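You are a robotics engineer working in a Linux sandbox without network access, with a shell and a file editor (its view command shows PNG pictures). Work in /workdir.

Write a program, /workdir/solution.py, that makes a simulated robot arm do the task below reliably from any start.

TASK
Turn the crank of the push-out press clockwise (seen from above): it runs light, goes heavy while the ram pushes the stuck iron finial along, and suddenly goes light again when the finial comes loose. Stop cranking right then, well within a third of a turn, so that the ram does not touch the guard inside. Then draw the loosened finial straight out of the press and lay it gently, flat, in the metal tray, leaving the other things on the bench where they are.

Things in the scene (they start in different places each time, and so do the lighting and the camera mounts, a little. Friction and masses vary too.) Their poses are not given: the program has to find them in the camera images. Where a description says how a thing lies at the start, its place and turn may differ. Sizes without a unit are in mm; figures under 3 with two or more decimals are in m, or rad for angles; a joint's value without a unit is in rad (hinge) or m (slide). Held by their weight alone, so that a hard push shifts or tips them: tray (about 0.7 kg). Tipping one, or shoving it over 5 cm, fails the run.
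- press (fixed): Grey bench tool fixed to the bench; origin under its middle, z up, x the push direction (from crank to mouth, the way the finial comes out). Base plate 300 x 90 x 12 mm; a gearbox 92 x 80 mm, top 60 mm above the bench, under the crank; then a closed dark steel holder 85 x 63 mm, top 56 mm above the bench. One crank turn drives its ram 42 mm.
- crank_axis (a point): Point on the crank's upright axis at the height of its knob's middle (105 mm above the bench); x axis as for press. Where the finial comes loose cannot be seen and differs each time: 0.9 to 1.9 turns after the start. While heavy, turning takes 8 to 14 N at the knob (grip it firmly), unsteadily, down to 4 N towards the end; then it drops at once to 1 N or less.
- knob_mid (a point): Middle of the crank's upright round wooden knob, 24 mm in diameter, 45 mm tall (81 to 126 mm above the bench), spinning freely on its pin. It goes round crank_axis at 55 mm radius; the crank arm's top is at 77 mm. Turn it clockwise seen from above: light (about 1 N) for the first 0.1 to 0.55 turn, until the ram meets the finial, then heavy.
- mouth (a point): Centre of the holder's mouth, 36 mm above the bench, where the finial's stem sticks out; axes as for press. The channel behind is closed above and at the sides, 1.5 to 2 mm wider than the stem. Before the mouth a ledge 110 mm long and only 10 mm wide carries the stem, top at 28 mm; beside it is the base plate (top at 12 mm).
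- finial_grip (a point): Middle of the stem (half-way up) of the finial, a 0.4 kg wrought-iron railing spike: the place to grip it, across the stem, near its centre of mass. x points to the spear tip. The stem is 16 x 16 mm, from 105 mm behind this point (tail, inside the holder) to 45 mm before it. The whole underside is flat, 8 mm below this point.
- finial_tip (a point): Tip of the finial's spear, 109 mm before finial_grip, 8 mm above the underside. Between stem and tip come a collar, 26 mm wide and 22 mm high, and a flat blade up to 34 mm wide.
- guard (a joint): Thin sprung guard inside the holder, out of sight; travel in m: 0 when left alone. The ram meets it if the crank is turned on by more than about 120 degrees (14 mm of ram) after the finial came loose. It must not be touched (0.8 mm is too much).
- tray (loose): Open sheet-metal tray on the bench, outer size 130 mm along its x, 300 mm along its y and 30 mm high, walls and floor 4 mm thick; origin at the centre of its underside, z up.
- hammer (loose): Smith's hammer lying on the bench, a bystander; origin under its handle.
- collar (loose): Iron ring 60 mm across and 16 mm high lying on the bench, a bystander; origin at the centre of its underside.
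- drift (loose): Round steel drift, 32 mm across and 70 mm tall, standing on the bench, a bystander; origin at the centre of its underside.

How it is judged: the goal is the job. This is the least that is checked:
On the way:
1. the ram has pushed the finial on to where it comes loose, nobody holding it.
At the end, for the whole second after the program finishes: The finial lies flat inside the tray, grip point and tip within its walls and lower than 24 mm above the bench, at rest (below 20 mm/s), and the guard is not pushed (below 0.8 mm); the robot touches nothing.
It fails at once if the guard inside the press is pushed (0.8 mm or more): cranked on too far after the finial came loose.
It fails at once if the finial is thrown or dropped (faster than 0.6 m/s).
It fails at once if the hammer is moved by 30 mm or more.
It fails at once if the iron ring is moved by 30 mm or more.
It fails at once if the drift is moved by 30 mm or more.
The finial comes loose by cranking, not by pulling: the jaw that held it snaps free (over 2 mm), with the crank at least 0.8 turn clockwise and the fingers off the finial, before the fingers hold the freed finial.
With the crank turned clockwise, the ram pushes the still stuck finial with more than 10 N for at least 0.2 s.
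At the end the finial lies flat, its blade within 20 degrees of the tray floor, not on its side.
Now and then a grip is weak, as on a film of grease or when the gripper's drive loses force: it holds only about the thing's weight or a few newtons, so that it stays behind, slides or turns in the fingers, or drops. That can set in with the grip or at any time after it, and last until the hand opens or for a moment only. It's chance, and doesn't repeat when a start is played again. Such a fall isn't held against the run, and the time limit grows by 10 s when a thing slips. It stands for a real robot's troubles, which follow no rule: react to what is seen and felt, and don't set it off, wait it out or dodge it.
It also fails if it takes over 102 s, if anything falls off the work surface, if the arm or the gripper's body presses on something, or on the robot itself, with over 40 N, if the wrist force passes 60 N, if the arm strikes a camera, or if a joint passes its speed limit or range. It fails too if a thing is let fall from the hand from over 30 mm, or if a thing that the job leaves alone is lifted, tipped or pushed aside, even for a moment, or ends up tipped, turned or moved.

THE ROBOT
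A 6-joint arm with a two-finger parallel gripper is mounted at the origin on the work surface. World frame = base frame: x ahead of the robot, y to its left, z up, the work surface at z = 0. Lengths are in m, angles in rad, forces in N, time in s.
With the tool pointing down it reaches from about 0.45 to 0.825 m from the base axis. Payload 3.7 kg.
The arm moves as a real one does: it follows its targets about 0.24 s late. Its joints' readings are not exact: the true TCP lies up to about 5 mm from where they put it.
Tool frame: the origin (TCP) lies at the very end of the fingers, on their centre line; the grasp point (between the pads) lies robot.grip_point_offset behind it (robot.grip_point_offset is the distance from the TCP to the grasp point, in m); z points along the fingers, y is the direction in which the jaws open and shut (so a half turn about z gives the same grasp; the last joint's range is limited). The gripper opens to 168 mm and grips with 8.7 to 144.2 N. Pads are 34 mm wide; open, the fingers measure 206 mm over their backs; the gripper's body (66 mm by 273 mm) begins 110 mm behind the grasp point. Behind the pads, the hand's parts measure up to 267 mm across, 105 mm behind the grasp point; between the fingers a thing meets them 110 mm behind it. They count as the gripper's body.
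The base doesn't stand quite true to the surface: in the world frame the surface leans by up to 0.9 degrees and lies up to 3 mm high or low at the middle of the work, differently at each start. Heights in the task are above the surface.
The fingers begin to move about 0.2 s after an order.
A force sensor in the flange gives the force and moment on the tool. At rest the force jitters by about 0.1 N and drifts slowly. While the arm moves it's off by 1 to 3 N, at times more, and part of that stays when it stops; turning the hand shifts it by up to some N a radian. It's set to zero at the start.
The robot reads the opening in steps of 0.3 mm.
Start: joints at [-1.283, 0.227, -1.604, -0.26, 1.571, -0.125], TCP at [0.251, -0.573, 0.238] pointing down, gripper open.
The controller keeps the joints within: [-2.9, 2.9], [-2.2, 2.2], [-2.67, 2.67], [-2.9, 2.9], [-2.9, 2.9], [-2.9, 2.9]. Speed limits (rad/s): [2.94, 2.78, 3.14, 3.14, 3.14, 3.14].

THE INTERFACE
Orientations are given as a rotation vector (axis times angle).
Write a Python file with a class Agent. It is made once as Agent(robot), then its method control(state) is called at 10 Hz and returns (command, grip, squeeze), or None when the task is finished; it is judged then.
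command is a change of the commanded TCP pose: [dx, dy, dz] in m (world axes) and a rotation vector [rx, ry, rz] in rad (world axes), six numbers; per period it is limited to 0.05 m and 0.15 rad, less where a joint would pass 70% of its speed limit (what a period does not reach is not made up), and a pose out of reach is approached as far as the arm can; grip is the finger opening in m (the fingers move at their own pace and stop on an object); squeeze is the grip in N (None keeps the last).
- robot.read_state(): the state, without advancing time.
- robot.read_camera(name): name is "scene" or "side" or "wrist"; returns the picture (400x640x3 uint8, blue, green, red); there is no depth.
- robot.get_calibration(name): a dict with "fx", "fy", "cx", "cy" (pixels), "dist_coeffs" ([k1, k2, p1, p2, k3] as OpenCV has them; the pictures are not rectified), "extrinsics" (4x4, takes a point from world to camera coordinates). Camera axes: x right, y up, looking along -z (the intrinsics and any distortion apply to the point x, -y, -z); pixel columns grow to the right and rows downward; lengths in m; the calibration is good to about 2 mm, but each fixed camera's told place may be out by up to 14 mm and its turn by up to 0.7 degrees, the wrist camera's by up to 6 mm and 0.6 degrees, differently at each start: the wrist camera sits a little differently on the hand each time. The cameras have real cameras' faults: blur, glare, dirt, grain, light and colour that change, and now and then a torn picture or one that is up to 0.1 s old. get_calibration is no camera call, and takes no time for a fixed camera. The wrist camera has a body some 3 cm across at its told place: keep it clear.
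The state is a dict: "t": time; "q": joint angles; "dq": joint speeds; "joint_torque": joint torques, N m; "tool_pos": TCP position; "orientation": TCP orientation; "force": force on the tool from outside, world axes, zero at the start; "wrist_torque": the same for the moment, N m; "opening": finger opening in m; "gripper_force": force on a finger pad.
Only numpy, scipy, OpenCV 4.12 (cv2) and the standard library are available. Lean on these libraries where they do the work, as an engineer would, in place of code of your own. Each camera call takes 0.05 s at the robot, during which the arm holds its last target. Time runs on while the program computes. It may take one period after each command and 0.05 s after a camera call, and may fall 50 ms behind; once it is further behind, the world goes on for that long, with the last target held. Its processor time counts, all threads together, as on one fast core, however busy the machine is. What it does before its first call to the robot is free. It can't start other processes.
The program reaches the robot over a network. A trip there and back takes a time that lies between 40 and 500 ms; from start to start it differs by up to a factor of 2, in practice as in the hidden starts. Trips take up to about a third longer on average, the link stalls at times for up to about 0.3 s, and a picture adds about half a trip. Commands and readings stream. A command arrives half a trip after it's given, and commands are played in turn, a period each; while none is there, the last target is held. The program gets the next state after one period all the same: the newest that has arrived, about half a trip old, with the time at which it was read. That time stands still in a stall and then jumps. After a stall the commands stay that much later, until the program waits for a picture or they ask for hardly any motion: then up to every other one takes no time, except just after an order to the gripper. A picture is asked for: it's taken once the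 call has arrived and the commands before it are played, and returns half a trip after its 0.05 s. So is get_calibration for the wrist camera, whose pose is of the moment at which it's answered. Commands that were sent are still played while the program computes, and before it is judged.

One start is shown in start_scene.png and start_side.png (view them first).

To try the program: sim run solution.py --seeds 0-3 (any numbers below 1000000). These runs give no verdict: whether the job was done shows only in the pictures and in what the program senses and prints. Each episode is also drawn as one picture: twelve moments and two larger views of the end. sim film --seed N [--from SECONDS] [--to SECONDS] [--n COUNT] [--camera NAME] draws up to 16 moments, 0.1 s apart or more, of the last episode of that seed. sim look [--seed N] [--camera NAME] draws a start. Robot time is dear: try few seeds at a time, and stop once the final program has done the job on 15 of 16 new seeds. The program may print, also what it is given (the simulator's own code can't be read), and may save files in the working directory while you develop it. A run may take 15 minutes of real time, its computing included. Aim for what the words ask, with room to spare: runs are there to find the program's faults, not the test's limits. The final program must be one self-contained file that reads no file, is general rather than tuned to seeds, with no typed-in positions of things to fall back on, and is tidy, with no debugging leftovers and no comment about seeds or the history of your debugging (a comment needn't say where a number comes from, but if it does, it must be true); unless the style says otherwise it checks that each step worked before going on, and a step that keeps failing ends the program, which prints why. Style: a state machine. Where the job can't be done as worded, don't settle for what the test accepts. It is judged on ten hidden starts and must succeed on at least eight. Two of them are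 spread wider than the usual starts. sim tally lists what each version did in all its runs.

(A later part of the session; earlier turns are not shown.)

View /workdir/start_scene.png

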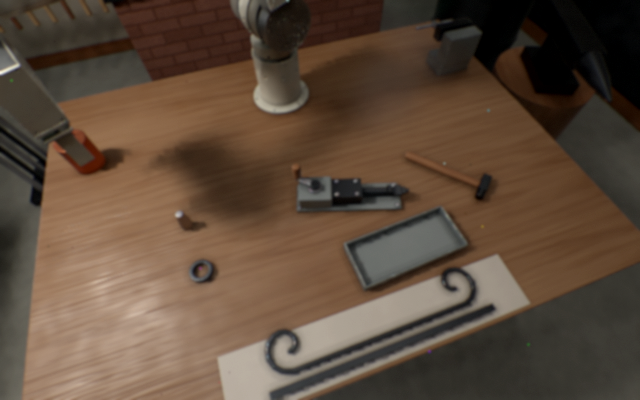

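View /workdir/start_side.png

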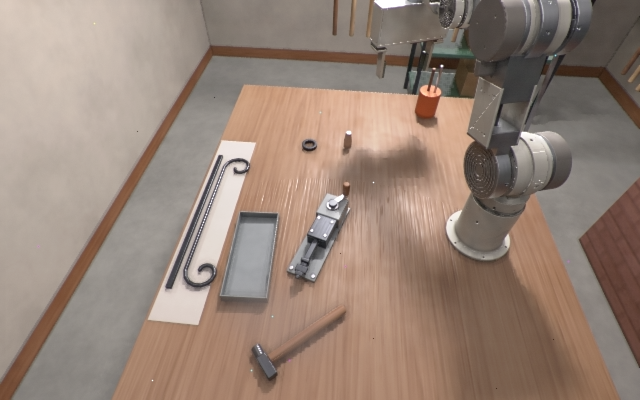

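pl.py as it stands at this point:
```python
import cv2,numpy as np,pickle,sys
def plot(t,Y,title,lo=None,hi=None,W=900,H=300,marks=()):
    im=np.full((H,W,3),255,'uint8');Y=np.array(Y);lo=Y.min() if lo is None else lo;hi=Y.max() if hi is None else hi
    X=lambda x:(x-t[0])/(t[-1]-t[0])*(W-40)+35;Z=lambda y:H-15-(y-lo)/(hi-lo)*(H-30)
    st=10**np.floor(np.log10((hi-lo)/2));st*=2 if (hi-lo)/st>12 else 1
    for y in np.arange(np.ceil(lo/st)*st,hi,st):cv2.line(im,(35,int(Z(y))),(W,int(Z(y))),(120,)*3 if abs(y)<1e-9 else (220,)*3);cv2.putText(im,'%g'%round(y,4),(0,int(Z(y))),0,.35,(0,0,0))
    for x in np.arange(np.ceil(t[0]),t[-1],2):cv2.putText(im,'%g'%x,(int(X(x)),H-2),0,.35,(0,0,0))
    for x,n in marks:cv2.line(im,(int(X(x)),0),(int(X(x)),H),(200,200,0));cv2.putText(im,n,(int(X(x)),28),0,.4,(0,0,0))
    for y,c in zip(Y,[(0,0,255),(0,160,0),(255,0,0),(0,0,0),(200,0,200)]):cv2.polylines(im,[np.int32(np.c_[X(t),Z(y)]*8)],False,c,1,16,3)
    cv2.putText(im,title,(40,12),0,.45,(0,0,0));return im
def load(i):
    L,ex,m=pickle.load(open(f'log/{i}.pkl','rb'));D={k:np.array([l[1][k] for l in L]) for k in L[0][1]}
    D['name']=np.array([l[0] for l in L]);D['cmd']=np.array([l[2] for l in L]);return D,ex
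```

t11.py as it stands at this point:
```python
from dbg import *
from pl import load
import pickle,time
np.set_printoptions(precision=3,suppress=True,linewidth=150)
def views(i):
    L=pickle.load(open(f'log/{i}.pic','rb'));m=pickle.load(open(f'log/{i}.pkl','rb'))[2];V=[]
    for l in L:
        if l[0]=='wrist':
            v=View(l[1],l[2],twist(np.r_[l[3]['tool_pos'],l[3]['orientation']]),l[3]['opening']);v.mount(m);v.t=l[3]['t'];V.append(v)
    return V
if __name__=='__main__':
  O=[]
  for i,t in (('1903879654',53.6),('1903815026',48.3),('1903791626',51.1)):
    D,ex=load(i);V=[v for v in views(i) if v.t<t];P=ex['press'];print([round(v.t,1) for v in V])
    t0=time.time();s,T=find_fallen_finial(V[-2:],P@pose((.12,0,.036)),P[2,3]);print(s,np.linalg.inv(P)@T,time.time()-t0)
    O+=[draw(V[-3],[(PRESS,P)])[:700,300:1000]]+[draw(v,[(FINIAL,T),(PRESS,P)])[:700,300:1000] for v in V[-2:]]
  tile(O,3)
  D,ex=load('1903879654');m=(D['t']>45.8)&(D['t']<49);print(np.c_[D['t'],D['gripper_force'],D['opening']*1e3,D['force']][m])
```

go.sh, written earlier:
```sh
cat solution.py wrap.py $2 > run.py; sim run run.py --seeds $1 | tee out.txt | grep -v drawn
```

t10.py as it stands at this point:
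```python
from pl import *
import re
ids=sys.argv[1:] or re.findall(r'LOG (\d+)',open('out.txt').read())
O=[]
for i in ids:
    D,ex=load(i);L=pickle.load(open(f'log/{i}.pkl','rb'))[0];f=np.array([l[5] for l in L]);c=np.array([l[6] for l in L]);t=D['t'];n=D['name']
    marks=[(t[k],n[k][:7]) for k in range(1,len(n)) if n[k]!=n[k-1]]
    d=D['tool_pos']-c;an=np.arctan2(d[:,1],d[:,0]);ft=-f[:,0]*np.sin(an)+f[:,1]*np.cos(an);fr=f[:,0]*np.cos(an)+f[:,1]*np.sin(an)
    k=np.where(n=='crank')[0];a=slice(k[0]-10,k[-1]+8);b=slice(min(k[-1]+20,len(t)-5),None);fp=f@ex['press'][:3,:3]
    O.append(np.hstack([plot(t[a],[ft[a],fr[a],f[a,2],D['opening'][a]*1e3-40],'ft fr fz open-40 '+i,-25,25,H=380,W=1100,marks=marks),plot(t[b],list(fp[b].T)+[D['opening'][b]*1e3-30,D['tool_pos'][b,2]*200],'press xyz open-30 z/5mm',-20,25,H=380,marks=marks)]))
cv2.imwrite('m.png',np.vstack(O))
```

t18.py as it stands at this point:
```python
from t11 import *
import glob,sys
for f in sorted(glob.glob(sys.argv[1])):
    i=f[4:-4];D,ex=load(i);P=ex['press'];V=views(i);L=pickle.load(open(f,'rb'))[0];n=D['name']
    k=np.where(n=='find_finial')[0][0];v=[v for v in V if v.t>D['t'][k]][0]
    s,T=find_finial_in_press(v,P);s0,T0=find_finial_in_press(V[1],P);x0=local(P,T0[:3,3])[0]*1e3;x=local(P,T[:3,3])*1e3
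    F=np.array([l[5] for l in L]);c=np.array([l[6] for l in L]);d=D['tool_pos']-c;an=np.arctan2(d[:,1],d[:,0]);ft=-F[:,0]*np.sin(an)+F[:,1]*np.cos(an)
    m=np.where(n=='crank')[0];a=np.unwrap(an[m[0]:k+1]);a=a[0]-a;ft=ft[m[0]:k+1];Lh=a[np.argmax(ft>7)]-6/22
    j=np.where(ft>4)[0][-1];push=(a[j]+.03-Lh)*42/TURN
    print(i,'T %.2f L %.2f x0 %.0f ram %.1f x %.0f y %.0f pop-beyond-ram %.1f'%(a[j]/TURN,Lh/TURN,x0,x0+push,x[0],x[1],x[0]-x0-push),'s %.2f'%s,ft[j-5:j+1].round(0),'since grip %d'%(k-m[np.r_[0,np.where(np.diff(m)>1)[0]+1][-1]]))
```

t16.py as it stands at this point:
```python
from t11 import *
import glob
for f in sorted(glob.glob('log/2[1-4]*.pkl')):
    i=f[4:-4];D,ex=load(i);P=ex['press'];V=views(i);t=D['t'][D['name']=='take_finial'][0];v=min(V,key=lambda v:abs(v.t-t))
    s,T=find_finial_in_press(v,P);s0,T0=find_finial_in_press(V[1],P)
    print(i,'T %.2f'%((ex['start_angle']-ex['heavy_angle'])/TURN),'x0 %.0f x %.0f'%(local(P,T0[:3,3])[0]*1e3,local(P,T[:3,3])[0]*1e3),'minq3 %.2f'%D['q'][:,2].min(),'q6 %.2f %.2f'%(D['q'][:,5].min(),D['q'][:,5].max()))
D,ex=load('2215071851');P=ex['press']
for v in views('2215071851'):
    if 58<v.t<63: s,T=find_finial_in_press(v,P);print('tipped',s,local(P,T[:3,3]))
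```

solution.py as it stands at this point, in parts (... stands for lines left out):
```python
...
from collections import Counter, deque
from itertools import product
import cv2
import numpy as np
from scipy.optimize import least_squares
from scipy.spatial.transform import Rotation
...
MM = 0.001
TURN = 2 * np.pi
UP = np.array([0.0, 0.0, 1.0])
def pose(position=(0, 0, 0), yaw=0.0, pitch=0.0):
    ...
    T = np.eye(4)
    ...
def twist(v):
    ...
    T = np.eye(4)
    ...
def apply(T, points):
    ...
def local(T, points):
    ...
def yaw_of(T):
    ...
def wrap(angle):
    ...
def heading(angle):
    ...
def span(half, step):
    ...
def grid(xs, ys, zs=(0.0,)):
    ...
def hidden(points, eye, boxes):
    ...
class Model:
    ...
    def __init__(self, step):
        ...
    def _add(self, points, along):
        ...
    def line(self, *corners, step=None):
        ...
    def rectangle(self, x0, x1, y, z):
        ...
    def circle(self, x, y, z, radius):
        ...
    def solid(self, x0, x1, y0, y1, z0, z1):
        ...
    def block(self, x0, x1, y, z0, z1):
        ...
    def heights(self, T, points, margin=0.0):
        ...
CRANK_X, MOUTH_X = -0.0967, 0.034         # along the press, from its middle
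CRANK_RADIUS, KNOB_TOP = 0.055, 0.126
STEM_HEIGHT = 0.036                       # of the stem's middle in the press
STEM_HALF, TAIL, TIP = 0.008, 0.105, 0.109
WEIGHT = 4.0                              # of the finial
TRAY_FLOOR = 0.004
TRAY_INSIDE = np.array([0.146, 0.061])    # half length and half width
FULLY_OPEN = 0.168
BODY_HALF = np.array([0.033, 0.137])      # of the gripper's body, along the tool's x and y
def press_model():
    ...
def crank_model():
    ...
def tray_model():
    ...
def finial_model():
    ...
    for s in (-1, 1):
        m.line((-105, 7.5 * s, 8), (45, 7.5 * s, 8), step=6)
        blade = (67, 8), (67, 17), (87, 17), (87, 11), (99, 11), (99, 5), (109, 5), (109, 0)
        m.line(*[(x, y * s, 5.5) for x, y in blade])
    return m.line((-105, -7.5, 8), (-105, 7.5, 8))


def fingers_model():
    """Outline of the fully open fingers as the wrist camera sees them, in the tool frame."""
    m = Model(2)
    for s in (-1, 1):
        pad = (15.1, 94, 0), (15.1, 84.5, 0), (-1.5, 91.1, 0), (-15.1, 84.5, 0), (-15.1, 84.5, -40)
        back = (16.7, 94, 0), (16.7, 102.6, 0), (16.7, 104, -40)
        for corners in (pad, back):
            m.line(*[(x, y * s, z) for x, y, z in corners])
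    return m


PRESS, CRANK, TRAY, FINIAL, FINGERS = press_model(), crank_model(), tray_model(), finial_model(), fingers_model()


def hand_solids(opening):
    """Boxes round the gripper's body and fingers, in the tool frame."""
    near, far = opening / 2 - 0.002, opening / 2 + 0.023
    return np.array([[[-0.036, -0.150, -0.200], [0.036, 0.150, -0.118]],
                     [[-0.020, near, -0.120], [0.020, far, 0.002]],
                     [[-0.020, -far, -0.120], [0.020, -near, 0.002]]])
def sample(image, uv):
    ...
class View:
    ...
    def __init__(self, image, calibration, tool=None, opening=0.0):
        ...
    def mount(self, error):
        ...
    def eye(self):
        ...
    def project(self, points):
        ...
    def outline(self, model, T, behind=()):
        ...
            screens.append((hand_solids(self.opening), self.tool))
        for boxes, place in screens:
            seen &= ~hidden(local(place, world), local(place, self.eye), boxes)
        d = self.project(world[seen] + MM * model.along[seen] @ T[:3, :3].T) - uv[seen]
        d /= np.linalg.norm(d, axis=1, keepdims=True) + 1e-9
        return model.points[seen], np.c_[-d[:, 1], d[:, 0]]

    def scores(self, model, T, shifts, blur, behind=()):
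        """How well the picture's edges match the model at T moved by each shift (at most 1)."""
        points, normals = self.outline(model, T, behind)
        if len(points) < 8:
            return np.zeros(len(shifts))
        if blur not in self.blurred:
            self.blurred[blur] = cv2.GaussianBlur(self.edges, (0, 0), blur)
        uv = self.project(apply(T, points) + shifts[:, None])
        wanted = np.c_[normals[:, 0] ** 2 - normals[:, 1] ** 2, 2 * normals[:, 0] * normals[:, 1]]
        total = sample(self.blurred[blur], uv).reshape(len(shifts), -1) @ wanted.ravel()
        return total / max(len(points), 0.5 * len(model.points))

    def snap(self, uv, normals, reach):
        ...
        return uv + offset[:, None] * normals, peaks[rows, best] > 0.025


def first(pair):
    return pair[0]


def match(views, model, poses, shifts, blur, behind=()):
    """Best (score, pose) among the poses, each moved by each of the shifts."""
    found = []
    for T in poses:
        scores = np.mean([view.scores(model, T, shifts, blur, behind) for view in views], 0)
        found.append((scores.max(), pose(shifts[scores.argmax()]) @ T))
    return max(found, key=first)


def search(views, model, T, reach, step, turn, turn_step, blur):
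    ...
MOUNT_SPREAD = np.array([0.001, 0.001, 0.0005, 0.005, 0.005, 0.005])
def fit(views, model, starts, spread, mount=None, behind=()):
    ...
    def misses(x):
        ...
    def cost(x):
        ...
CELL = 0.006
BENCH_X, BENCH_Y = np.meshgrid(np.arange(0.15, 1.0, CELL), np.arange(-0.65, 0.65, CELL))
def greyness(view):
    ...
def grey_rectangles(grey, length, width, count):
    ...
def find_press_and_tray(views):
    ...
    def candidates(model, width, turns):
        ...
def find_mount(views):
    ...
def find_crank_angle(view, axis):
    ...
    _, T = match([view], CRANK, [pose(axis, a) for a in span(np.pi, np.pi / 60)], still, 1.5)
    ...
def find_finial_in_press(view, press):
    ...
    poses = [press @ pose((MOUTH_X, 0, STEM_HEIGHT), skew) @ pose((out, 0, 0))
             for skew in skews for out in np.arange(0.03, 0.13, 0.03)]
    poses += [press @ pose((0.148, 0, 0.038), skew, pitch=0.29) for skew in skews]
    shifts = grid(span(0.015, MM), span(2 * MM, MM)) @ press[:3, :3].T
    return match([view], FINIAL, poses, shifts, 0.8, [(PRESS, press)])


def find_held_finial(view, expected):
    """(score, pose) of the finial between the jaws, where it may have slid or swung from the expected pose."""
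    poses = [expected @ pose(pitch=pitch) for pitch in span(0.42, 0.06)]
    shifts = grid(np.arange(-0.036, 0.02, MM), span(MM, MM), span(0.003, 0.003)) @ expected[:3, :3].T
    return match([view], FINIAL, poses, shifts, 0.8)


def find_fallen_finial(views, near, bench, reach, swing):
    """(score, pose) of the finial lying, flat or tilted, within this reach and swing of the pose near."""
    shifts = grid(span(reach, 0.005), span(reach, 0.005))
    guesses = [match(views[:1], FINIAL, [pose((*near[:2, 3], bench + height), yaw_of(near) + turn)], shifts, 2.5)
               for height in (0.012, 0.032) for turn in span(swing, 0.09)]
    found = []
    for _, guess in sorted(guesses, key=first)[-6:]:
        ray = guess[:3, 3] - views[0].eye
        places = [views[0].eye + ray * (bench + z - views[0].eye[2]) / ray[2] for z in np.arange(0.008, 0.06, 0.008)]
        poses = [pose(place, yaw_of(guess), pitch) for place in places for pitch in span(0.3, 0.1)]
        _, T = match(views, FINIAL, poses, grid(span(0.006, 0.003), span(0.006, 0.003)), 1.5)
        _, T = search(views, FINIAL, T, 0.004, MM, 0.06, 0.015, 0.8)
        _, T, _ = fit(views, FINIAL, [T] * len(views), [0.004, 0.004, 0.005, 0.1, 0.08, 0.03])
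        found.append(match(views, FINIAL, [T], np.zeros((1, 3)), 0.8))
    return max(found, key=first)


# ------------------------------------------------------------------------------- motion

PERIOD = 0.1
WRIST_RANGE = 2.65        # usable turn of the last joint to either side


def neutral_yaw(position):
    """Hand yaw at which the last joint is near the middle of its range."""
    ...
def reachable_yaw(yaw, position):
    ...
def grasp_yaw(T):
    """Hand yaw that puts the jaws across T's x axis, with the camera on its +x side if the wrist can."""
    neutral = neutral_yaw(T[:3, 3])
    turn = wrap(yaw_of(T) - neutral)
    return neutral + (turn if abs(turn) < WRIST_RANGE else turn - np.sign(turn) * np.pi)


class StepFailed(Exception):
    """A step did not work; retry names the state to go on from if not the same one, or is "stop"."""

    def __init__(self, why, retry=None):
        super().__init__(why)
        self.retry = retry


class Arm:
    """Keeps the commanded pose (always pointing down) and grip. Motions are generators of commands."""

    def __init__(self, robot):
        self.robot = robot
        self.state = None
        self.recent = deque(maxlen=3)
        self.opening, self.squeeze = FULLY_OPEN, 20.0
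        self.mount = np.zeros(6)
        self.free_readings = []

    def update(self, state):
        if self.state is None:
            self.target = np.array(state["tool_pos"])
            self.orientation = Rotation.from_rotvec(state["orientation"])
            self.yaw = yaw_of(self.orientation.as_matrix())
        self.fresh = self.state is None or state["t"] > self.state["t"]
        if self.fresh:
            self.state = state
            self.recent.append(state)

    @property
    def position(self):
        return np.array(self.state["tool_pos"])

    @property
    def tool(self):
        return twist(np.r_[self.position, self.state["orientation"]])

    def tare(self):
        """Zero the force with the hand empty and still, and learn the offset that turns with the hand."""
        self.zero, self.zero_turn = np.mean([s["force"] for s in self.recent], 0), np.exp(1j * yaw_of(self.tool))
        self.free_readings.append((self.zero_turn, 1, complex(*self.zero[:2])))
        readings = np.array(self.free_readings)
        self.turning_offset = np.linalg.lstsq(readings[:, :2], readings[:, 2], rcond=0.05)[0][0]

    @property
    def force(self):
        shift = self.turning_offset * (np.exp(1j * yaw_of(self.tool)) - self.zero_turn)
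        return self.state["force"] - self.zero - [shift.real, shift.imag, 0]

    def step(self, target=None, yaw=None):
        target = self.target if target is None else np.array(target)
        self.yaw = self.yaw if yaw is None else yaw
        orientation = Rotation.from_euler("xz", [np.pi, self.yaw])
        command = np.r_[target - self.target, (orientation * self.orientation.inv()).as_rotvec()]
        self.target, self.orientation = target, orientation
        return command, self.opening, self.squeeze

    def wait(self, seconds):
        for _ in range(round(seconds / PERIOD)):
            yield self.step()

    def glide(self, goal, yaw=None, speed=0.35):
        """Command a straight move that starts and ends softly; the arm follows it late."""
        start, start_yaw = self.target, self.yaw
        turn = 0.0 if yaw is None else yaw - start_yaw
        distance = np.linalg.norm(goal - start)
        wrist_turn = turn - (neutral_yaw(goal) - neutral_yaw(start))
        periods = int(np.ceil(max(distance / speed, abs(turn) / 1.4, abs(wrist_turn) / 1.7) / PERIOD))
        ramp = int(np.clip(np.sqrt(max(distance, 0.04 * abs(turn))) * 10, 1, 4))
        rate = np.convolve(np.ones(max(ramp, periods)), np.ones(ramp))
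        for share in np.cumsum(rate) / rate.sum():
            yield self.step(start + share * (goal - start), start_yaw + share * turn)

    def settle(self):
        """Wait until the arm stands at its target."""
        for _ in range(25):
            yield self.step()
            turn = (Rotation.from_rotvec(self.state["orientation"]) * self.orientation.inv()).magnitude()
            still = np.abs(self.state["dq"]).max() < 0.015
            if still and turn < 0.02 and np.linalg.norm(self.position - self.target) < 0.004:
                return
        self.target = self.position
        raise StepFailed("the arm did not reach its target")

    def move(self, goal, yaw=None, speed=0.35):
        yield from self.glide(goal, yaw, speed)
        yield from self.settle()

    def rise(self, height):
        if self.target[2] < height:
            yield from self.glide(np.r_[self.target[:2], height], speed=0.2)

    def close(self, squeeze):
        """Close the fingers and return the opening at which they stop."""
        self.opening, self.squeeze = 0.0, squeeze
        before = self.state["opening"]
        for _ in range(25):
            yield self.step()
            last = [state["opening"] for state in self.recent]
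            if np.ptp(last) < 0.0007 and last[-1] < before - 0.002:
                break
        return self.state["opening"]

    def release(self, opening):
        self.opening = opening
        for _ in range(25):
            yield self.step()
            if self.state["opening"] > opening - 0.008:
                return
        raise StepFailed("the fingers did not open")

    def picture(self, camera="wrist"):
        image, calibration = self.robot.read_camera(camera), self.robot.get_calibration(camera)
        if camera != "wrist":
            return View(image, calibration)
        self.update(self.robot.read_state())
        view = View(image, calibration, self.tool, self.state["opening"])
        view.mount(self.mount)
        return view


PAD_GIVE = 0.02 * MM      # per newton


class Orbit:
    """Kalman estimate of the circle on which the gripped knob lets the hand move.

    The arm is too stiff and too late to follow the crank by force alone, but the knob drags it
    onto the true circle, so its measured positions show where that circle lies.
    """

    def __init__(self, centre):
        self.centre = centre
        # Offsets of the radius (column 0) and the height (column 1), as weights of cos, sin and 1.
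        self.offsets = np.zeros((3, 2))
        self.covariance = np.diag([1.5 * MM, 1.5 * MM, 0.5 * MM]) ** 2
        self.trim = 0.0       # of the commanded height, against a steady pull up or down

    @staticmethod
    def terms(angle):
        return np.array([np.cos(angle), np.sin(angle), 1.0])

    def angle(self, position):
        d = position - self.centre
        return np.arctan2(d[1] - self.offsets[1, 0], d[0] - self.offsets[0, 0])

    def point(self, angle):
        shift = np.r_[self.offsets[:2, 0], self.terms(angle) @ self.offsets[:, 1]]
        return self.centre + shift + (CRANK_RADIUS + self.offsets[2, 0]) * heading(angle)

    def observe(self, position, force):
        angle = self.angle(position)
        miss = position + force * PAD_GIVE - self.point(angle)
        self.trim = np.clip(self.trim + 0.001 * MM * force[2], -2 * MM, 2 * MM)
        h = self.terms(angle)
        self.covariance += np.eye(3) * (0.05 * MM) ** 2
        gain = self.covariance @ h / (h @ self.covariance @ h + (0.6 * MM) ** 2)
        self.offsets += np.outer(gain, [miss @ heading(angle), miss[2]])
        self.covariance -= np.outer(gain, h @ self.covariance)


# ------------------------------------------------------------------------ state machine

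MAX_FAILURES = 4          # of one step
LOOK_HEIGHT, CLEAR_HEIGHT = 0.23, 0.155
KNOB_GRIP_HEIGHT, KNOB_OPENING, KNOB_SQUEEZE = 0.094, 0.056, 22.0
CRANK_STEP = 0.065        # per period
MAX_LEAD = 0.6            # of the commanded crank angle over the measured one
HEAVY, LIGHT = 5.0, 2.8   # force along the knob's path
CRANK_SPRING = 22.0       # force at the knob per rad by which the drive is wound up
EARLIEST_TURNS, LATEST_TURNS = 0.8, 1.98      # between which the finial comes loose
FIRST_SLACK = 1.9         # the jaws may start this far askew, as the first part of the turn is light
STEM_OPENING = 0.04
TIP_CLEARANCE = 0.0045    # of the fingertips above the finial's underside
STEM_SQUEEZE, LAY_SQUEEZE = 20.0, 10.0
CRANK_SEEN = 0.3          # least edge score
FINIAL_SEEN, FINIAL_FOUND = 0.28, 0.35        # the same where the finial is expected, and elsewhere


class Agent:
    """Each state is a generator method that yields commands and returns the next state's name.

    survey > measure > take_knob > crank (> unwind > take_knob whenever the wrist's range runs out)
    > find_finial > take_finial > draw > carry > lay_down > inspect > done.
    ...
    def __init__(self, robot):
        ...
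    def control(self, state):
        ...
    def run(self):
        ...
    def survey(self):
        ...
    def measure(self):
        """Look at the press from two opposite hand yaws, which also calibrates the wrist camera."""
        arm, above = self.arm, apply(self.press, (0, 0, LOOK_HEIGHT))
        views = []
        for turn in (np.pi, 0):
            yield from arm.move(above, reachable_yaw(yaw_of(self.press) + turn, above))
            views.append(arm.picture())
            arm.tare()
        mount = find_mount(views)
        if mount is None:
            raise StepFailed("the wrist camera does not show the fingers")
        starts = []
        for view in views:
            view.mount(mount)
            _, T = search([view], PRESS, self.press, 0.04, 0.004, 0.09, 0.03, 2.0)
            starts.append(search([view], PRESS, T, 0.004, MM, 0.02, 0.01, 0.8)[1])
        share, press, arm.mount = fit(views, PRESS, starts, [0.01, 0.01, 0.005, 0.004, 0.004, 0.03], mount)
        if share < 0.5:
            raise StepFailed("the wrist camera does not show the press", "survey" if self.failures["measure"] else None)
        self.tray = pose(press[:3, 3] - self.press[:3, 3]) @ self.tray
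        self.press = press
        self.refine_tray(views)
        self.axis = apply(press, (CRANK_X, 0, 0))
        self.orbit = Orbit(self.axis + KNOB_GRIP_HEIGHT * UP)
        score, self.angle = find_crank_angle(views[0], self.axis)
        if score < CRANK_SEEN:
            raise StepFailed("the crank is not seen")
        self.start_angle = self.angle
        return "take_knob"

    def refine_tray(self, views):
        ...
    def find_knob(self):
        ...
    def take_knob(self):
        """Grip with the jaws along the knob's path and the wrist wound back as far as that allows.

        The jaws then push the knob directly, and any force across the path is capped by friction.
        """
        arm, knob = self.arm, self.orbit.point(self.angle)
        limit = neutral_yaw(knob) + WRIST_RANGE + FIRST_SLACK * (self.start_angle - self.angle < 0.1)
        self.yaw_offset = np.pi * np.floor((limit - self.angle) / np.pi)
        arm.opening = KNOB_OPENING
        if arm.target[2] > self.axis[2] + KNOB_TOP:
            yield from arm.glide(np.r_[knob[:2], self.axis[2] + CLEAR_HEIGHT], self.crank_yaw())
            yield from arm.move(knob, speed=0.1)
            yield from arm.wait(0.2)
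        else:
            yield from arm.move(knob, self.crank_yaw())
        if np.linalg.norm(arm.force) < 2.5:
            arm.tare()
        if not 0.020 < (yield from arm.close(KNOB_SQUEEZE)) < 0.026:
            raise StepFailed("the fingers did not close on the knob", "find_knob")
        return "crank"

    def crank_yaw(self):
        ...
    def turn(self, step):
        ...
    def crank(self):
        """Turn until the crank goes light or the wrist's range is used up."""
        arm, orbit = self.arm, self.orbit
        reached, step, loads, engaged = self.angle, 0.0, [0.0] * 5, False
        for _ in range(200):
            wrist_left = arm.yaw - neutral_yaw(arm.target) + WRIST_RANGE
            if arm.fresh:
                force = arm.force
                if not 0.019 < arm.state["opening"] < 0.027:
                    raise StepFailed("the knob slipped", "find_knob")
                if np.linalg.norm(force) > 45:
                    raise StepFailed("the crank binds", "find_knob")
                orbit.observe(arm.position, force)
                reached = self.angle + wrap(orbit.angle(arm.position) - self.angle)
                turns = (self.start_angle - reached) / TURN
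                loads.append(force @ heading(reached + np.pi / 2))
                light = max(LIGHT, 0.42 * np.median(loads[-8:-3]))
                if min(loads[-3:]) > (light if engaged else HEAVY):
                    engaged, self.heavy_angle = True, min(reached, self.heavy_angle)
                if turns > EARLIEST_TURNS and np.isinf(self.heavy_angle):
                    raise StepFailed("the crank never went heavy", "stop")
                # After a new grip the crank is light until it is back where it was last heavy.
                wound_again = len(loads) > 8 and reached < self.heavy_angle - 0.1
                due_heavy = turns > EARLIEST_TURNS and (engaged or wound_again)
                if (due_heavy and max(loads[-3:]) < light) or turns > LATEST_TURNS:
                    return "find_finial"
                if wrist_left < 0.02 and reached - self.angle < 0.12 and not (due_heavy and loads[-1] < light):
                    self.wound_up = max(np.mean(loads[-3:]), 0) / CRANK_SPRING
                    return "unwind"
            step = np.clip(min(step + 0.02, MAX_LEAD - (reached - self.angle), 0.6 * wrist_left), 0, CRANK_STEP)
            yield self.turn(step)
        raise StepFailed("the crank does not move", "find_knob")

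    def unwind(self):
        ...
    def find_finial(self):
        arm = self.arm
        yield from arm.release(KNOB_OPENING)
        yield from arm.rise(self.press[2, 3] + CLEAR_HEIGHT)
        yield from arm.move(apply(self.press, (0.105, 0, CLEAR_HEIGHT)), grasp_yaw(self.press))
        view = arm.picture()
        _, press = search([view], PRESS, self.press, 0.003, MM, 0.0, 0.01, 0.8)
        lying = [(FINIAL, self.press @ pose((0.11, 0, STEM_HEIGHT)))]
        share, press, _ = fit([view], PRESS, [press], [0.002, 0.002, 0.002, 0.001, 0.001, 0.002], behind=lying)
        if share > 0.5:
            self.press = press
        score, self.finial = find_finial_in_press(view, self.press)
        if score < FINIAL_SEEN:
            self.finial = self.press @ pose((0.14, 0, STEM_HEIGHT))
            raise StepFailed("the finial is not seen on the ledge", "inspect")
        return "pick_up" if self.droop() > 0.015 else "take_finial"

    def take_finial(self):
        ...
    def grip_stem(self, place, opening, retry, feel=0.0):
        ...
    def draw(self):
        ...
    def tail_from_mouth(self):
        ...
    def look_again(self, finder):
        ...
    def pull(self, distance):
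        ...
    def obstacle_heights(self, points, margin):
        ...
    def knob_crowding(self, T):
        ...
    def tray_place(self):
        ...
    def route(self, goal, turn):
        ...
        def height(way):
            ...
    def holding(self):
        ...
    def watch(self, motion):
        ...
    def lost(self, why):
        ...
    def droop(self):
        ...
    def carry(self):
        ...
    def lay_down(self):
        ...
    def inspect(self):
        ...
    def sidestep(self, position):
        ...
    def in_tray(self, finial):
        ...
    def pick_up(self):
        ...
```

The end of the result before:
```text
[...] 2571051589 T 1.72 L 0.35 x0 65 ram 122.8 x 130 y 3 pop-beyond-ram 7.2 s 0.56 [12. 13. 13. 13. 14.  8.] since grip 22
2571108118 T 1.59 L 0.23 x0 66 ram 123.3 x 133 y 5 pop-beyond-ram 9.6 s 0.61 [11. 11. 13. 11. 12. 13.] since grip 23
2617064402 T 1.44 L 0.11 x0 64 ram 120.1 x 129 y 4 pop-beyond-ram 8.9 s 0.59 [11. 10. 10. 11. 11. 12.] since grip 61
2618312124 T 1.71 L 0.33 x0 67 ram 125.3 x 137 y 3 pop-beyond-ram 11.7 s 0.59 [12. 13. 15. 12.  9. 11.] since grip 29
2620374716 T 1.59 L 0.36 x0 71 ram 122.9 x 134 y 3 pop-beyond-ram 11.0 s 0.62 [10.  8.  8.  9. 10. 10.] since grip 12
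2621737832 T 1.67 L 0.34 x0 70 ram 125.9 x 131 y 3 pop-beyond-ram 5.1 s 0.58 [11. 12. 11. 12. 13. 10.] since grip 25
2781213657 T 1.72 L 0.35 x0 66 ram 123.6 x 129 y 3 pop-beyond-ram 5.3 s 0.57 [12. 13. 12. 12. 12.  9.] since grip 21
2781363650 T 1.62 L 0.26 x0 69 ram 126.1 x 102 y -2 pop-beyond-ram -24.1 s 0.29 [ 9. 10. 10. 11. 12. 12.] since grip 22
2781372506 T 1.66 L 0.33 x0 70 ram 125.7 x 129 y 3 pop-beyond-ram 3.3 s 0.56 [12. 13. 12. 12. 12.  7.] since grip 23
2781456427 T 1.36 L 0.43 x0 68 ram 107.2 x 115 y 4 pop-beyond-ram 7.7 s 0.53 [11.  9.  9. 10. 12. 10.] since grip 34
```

```bash
cd /workdir; for v in 0.02 0.11; do cat > inj.py <<E

_B=Agent
class Agent(_B):
    def control(s,st):
        global CRANK_STEP,MAX_LEAD
        if hasattr(s,'start_angle') and s.name=='crank':
            T=min(((.517,-.165,1.6),(.536,.032,1.53),(.53,.014,1.71),(.532,-.024,1.66)),key=lambda q:np.linalg.norm(s.press[:2,3]-q[:2]))[2]
            late=(s.start_angle-s.angle)/TURN>T-(.13 if $v<.05 else .3)
            CRANK_STEP=$v if late else .065; MAX_LEAD=.6 if $v<.05 else .9
        else: CRANK_STEP=.065
        out=_B.control(s,st)
        if s.name in('take_finial','pick_up','inspect'): s._dump(); return None
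        return out
E
sh go.sh 201,2 inj.py >/dev/null; for i in $(grep -o 'LOG [0-9]*' out.txt | cut -c5-); do python3 t18.py log/$i.pkl; echo $i >> ids.txt; done; done; python3 - <<'E'
from pl import *
O=[]
for i in open('ids.txt').read().split():
    D,ex=load(i);L=pickle.load(open(f'log/{i}.pkl','rb'))[0];F=np.array([l[5] for l in L]);c=np.array([l[6] for l in L]);d=D['tool_pos']-c;an=np.arctan2(d[:,1],d[:,0]);ft=-F[:,0]*np.sin(an)+F[:,1]*np.cos(an)
    k=np.where(D['name']=='find_finial')[0][0];O.append(plot(D['t'][k-120:k+5],[ft[k-120:k+5]],i,-1,17,W=1400,H=260))
cv2.imwrite('m.png',np.vstack(O))
E
```

View /workdir/m.png

```text
2957475743 T 1.59 L 0.26 x0 69 ram 125.2 x 136 y 2 pop-beyond-ram 10.8 s 0.66 [ 9. 10.  9. 10. 10. 10.] since grip 41
2957564403 T 1.53 L 0.39 x0 68 ram 116.1 x 128 y 4 pop-beyond-ram 11.8 s 0.51 [12. 12. 13. 13. 13. 13.] since grip 89
2996779180 T 1.61 L 0.26 x0 69 ram 126.0 x 137 y 5 pop-beyond-ram 11.0 s 0.67 [ 5.  7. 10. 11. 13. 14.] since grip 16
2996890126 T 1.52 L 0.39 x0 68 ram 115.8 x 127 y 3 pop-beyond-ram 11.1 s 0.52 [14. 11. 11. 13.  9. 11.] since grip 47
```

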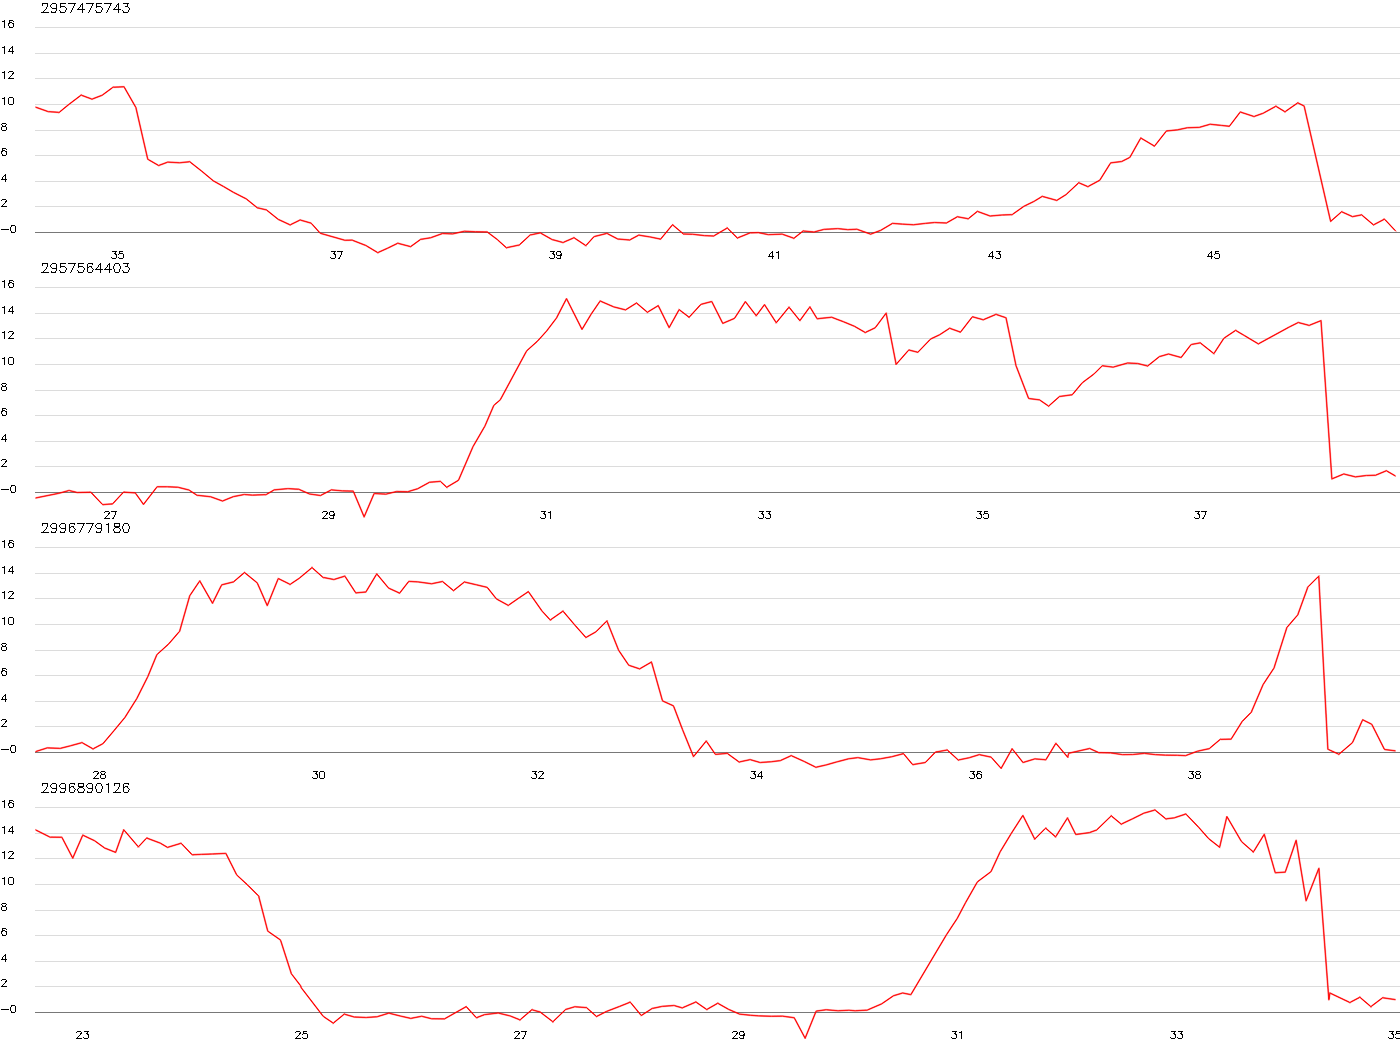

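```bash
cd /workdir; python3 - <<'E'
from t11 import *
D,ex=load('2781363650');V=views('2781363650');P=ex['press'];O=[]
for v,z in((V[2],.03),(V[-1],.022)):
    X,Y=np.meshgrid(np.arange(.02,.28,.00015),np.arange(.06,-.02,-.00015))
    im=sample(v.image,v.project(apply(P,np.dstack([X,Y,X*0+z]))));im=(255*(im/255.)**.45).astype('uint8')
    for x in range(2,28):cv2.line(im,(int((x-2)*66.67),0),(int((x-2)*66.67),20 if x%5 else 50),(255,255,0))
    for y in range(8):cv2.line(im,(0,int(y*66.67)),(25,int(y*66.67)),(255,255,0))
    O.append(im)
tile(O,1);print(local(P,V[2].eye))
E
```

View /workdir/m.png

```text
[0.198 0.013 0.379]
```

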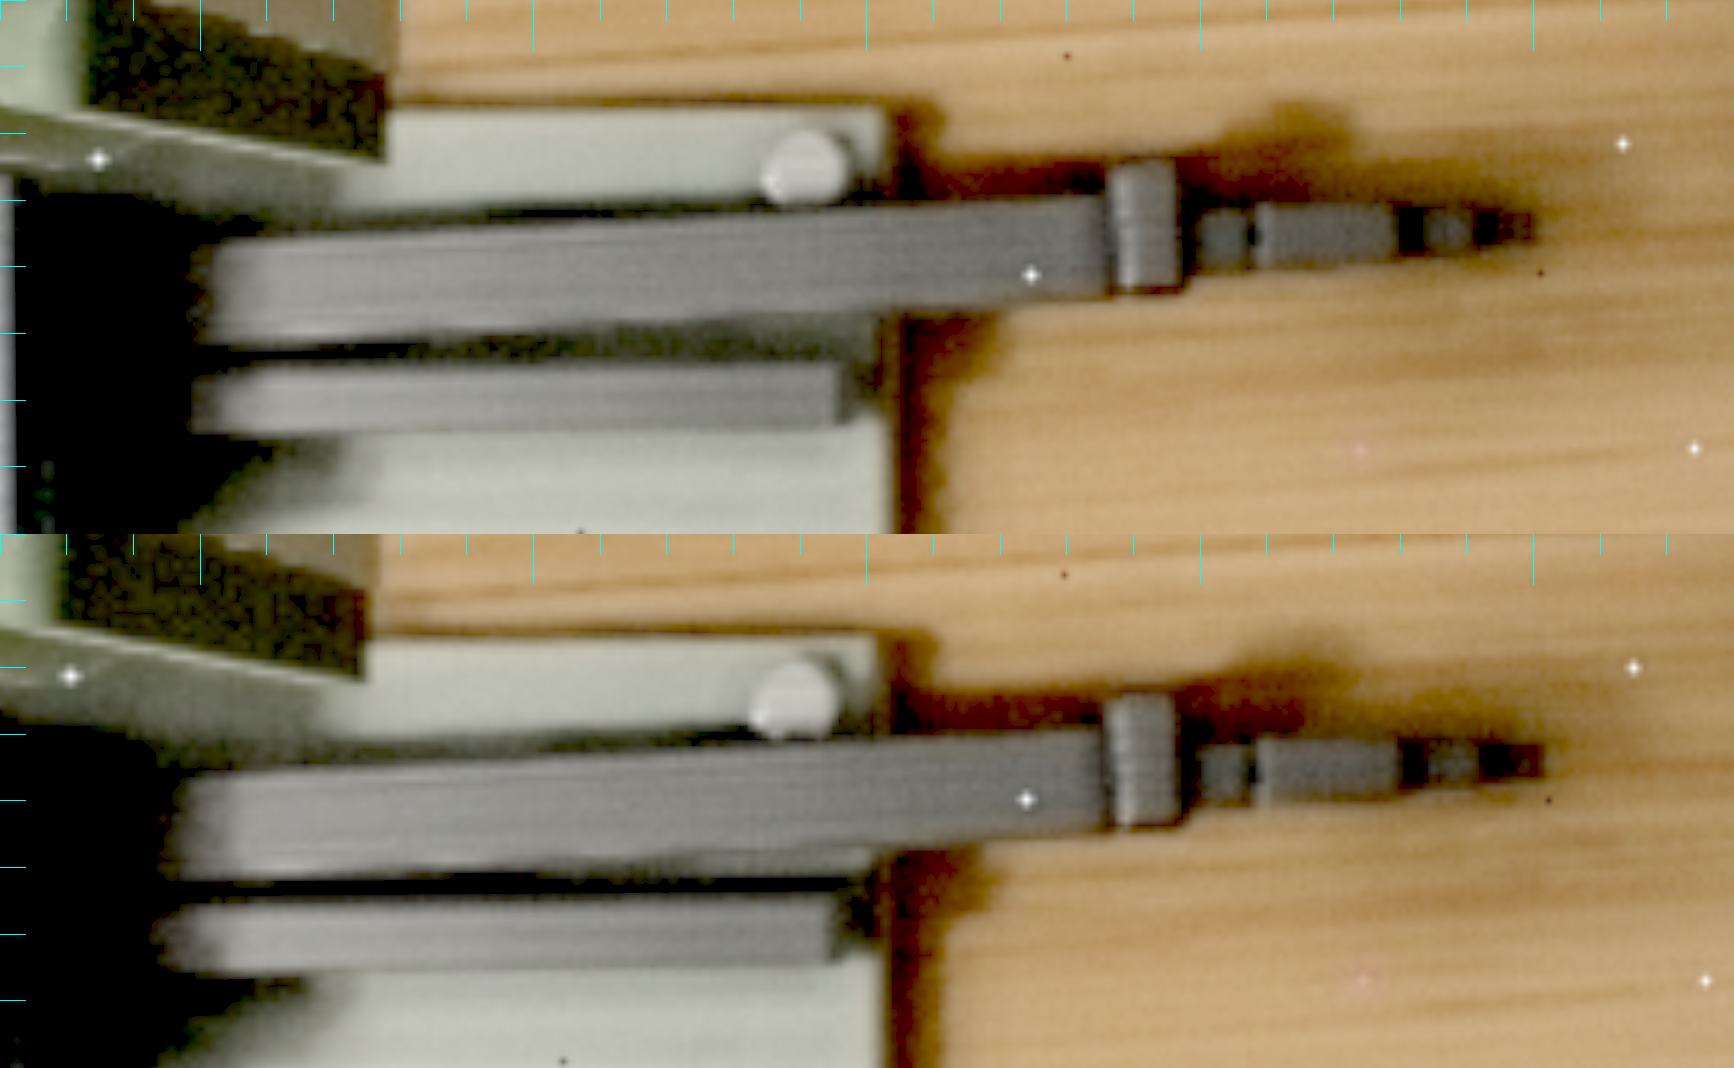

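```bash
cd /workdir; python3 - <<'E'
exec(open('ed.py').read())
rep("""def fingers_model():""",'''def finial_on_side_model(side):
    """The finial standing on its blade's edge, with its top facing along y times side."""
    m = Model(1.5).solid(-105, 45, -7.5, 7.5, -8, 8)
    for x0, x1, under, top, z in ((45.5, 54.5, -7.5, 13, 12.5), (67, 87, -2.5, 5.5, 17), (87, 109, -1.5, 4, 8)):
        for x in (x0, x1):
            m.line((x, under * side, z), (x, top * side, z))
        for y in (under, top):
            m.line((x0, y * side, z), (x1, y * side, z), step=3)
    for y in (-7.5, 7.5):
        m.line((-105, y, 8), (45, y, 8), step=8)
    return m.line((-105, -7.5, 8), (-105, 7.5, 8))


def fingers_model():''')
rep("""fingers_model()

""","""fingers_model()
FINIAL_LYING = {0: FINIAL, 1: finial_on_side_model(1), -1: finial_on_side_model(-1)}      # flat or on a side

""")
rep("""    def scores(self, model, T, shifts, blur, behind=()):
        \"\"\"How well the picture's edges match the model at T moved by each shift (at most 1).\"\"\"
""","""    def scores(self, model, T, shifts, blur, behind=(), needed=0.5):
        \"\"\"How well the picture's edges match the model at T moved by each shift (at most 1).

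        The score falls off if less than the needed share of the model is in sight.
        \"\"\"
""")
rep("0.5 * len(model.points))","needed * len(model.points))")
rep("def match(views, model, poses, shifts, blur, behind=()):","def match(views, model, poses, shifts, blur, behind=(), needed=0.5):")
rep("view.scores(model, T, shifts, blur, behind)","view.scores(model, T, shifts, blur, behind, needed)")
rep("def find_held_finial(view, expected):","def find_held_finial(view, expected, side):")
rep("    return match([view], FINIAL, poses, shifts, 0.8)\n","    return match([view], FINIAL_LYING[side], poses, shifts, 0.8)\n")
between("def find_fallen_finial","# ------------------------------------------------------------------------------- motion",'''def find_fallen_finial(views, near, bench, reach, swing):
    """(score, pose, side) of the finial lying in any way within this reach and swing of the pose near."""
    shifts = grid(span(reach, 0.005), span(reach, 0.005))
    eye, found = views[0].eye, []
    for side, model in FINIAL_LYING.items():
        starts = [pose((*near[:2, 3], bench + height), yaw_of(near) + turn)
                  for height in ((0.018,) if side else (0.012, 0.032)) for turn in span(swing, 0.09)]
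        guesses = [match(views[:1], model, [T], shifts, 2.5, needed=0.85) for T in starts]
        for _, guess in sorted(guesses, key=first)[-4:]:
            ray = guess[:3, 3] - eye
            places = [eye + ray * (bench + z - eye[2]) / ray[2] for z in np.arange(0.006, 0.05, 0.008)]
            poses = [pose(place, yaw_of(guess), pitch) for place in places for pitch in span(0.3, 0.1)]
            _, T = match(views, model, poses, grid(span(0.006, 0.003), span(0.006, 0.003)), 1.5, needed=0.85)
            _, T = search(views, model, T, 0.004, MM, 0.06, 0.015, 0.8)
            _, T, _ = fit(views, model, [T] * len(views), [0.004, 0.004, 0.005, 0.05, 0.08, 0.03])
            found.append((*match(views, model, [T], np.zeros((1, 3)), 0.8, needed=0.85), side))
    return max(found, key=first)


''')
rep("light = max(LIGHT, 0.42 * np.median(loads[-8:-3]))","light = np.clip(0.35 * np.median(loads[-8:-3]), *LIGHT)")
rep("HEAVY, LIGHT = 5.0, 2.8   # force along the knob's path","HEAVY = 5.0               # force along the knob's path\nLIGHT = 2.8, 3.6          # range of the force below which it is light, higher after a higher load")
save()
E
cat > t19.py <<'E'
from t11 import *
import solution as S,glob
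om=max
def spy(a,**k):
    a=list(a)
    if a and isinstance(a[0],tuple) and len(a[0])==3: print('  ',{s:sorted(round(float(x[0]),2) for x in a if x[2]==s)[::-1] for s in(0,1,-1)})
    return om(a,**k)
S.max=lambda *a,**k: spy(a[0],**k) if len(a)==1 else om(*a,**k)
O=[]
C=[('2781363650',45,47),('2781363650',51,59),('2781456427',55,60.5),('2781456427',69,74),('2781213657',61,66),('2215071851',58,63),('2215081875',37,42),('2215149851',39,44)]
for i,a,b in C:
    D,ex=load(i);P=ex['press'];W=[v for v in views(i) if a<v.t<b][:2];t=time.process_time()
    s,T,side=find_fallen_finial(W,pose(W[0].tool[:3,3]+.015*W[0].tool[:3,0],yaw_of(W[0].tool)),P[2,3],.11,.9);print(i,len(W),'%.2f'%s,side,local(P,T[:3,3]),T[2,:3],'%.1f s'%(time.process_time()-t))
    O.append(draw(W[0],[(FINIAL_LYING[side],T)])[:660,400:900])
tile(O,4)
E
OMP_NUM_THREADS=1 python3 t19.py
```

View /workdir/m.png

```text
   {0: [0.5, 0.49, 0.32, 0.32], 1: [0.68, 0.6, 0.41, 0.4], -1: [0.52, 0.49, 0.49, 0.45]}
2781363650 1 0.68 1 [0.144 0.022 0.006] [0.158 0.077 0.984] 1.5 s
   {0: [0.48, 0.48, 0.34, 0.32], 1: [0.61, 0.57, 0.41, 0.36], -1: [0.5, 0.48, 0.47, 0.42]}
2781363650 2 0.61 1 [0.141 0.02  0.042] [-0.134  0.054  0.989] 1.5 s
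   {0: [0.26, 0.25, 0.22, 0.21], 1: [0.3, 0.3, 0.26, 0.24], -1: [0.31, 0.3, 0.26, 0.26]}
2781456427 2 0.31 -1 [ 0.027 -0.124  0.005] [0.399 0.03  0.917] 1.5 s
   {0: [0.4, 0.4, 0.23, 0.22], 1: [0.25, 0.25, 0.22, 0.22], -1: [0.28, 0.27, 0.25, 0.21]}
2781456427 2 0.40 0 [ 0.147 -0.214  0.012] [-0.032  0.019  0.999] 1.4 s
   {0: [0.55, 0.55, 0.19, 0.17], 1: [0.44, 0.23, 0.21, 0.18], -1: [0.35, 0.22, 0.21, 0.21]}
2781213657 2 0.55 0 [0.148 0.001 0.041] [-0.29   0.018  0.957] 1.5 s
   {0: [0.54, 0.54, 0.2, 0.17], 1: [0.42, 0.42, 0.29, 0.2], -1: [0.38, 0.38, 0.2, 0.19]}
2215071851 2 0.54 0 [0.148 0.    0.04 ] [-0.304  0.038  0.952] 1.7 s
   {0: [0.67, 0.67, 0.66, 0.65], 1: [0.51, 0.51, 0.3, 0.3], -1: [0.53, 0.34, 0.33, 0.3]}
2215081875 2 0.67 0 [ 0.063 -0.075  0.007] [-0.02  -0.045  0.999] 1.5 s
   {0: [0.63, 0.63, 0.63, 0.38], 1: [0.48, 0.4, 0.33, 0.3], -1: [0.47, 0.4, 0.36, 0.29]}
2215149851 2 0.63 0 [ 0.175 -0.094  0.018] [0.002 0.02  1.   ] 1.5 s
```

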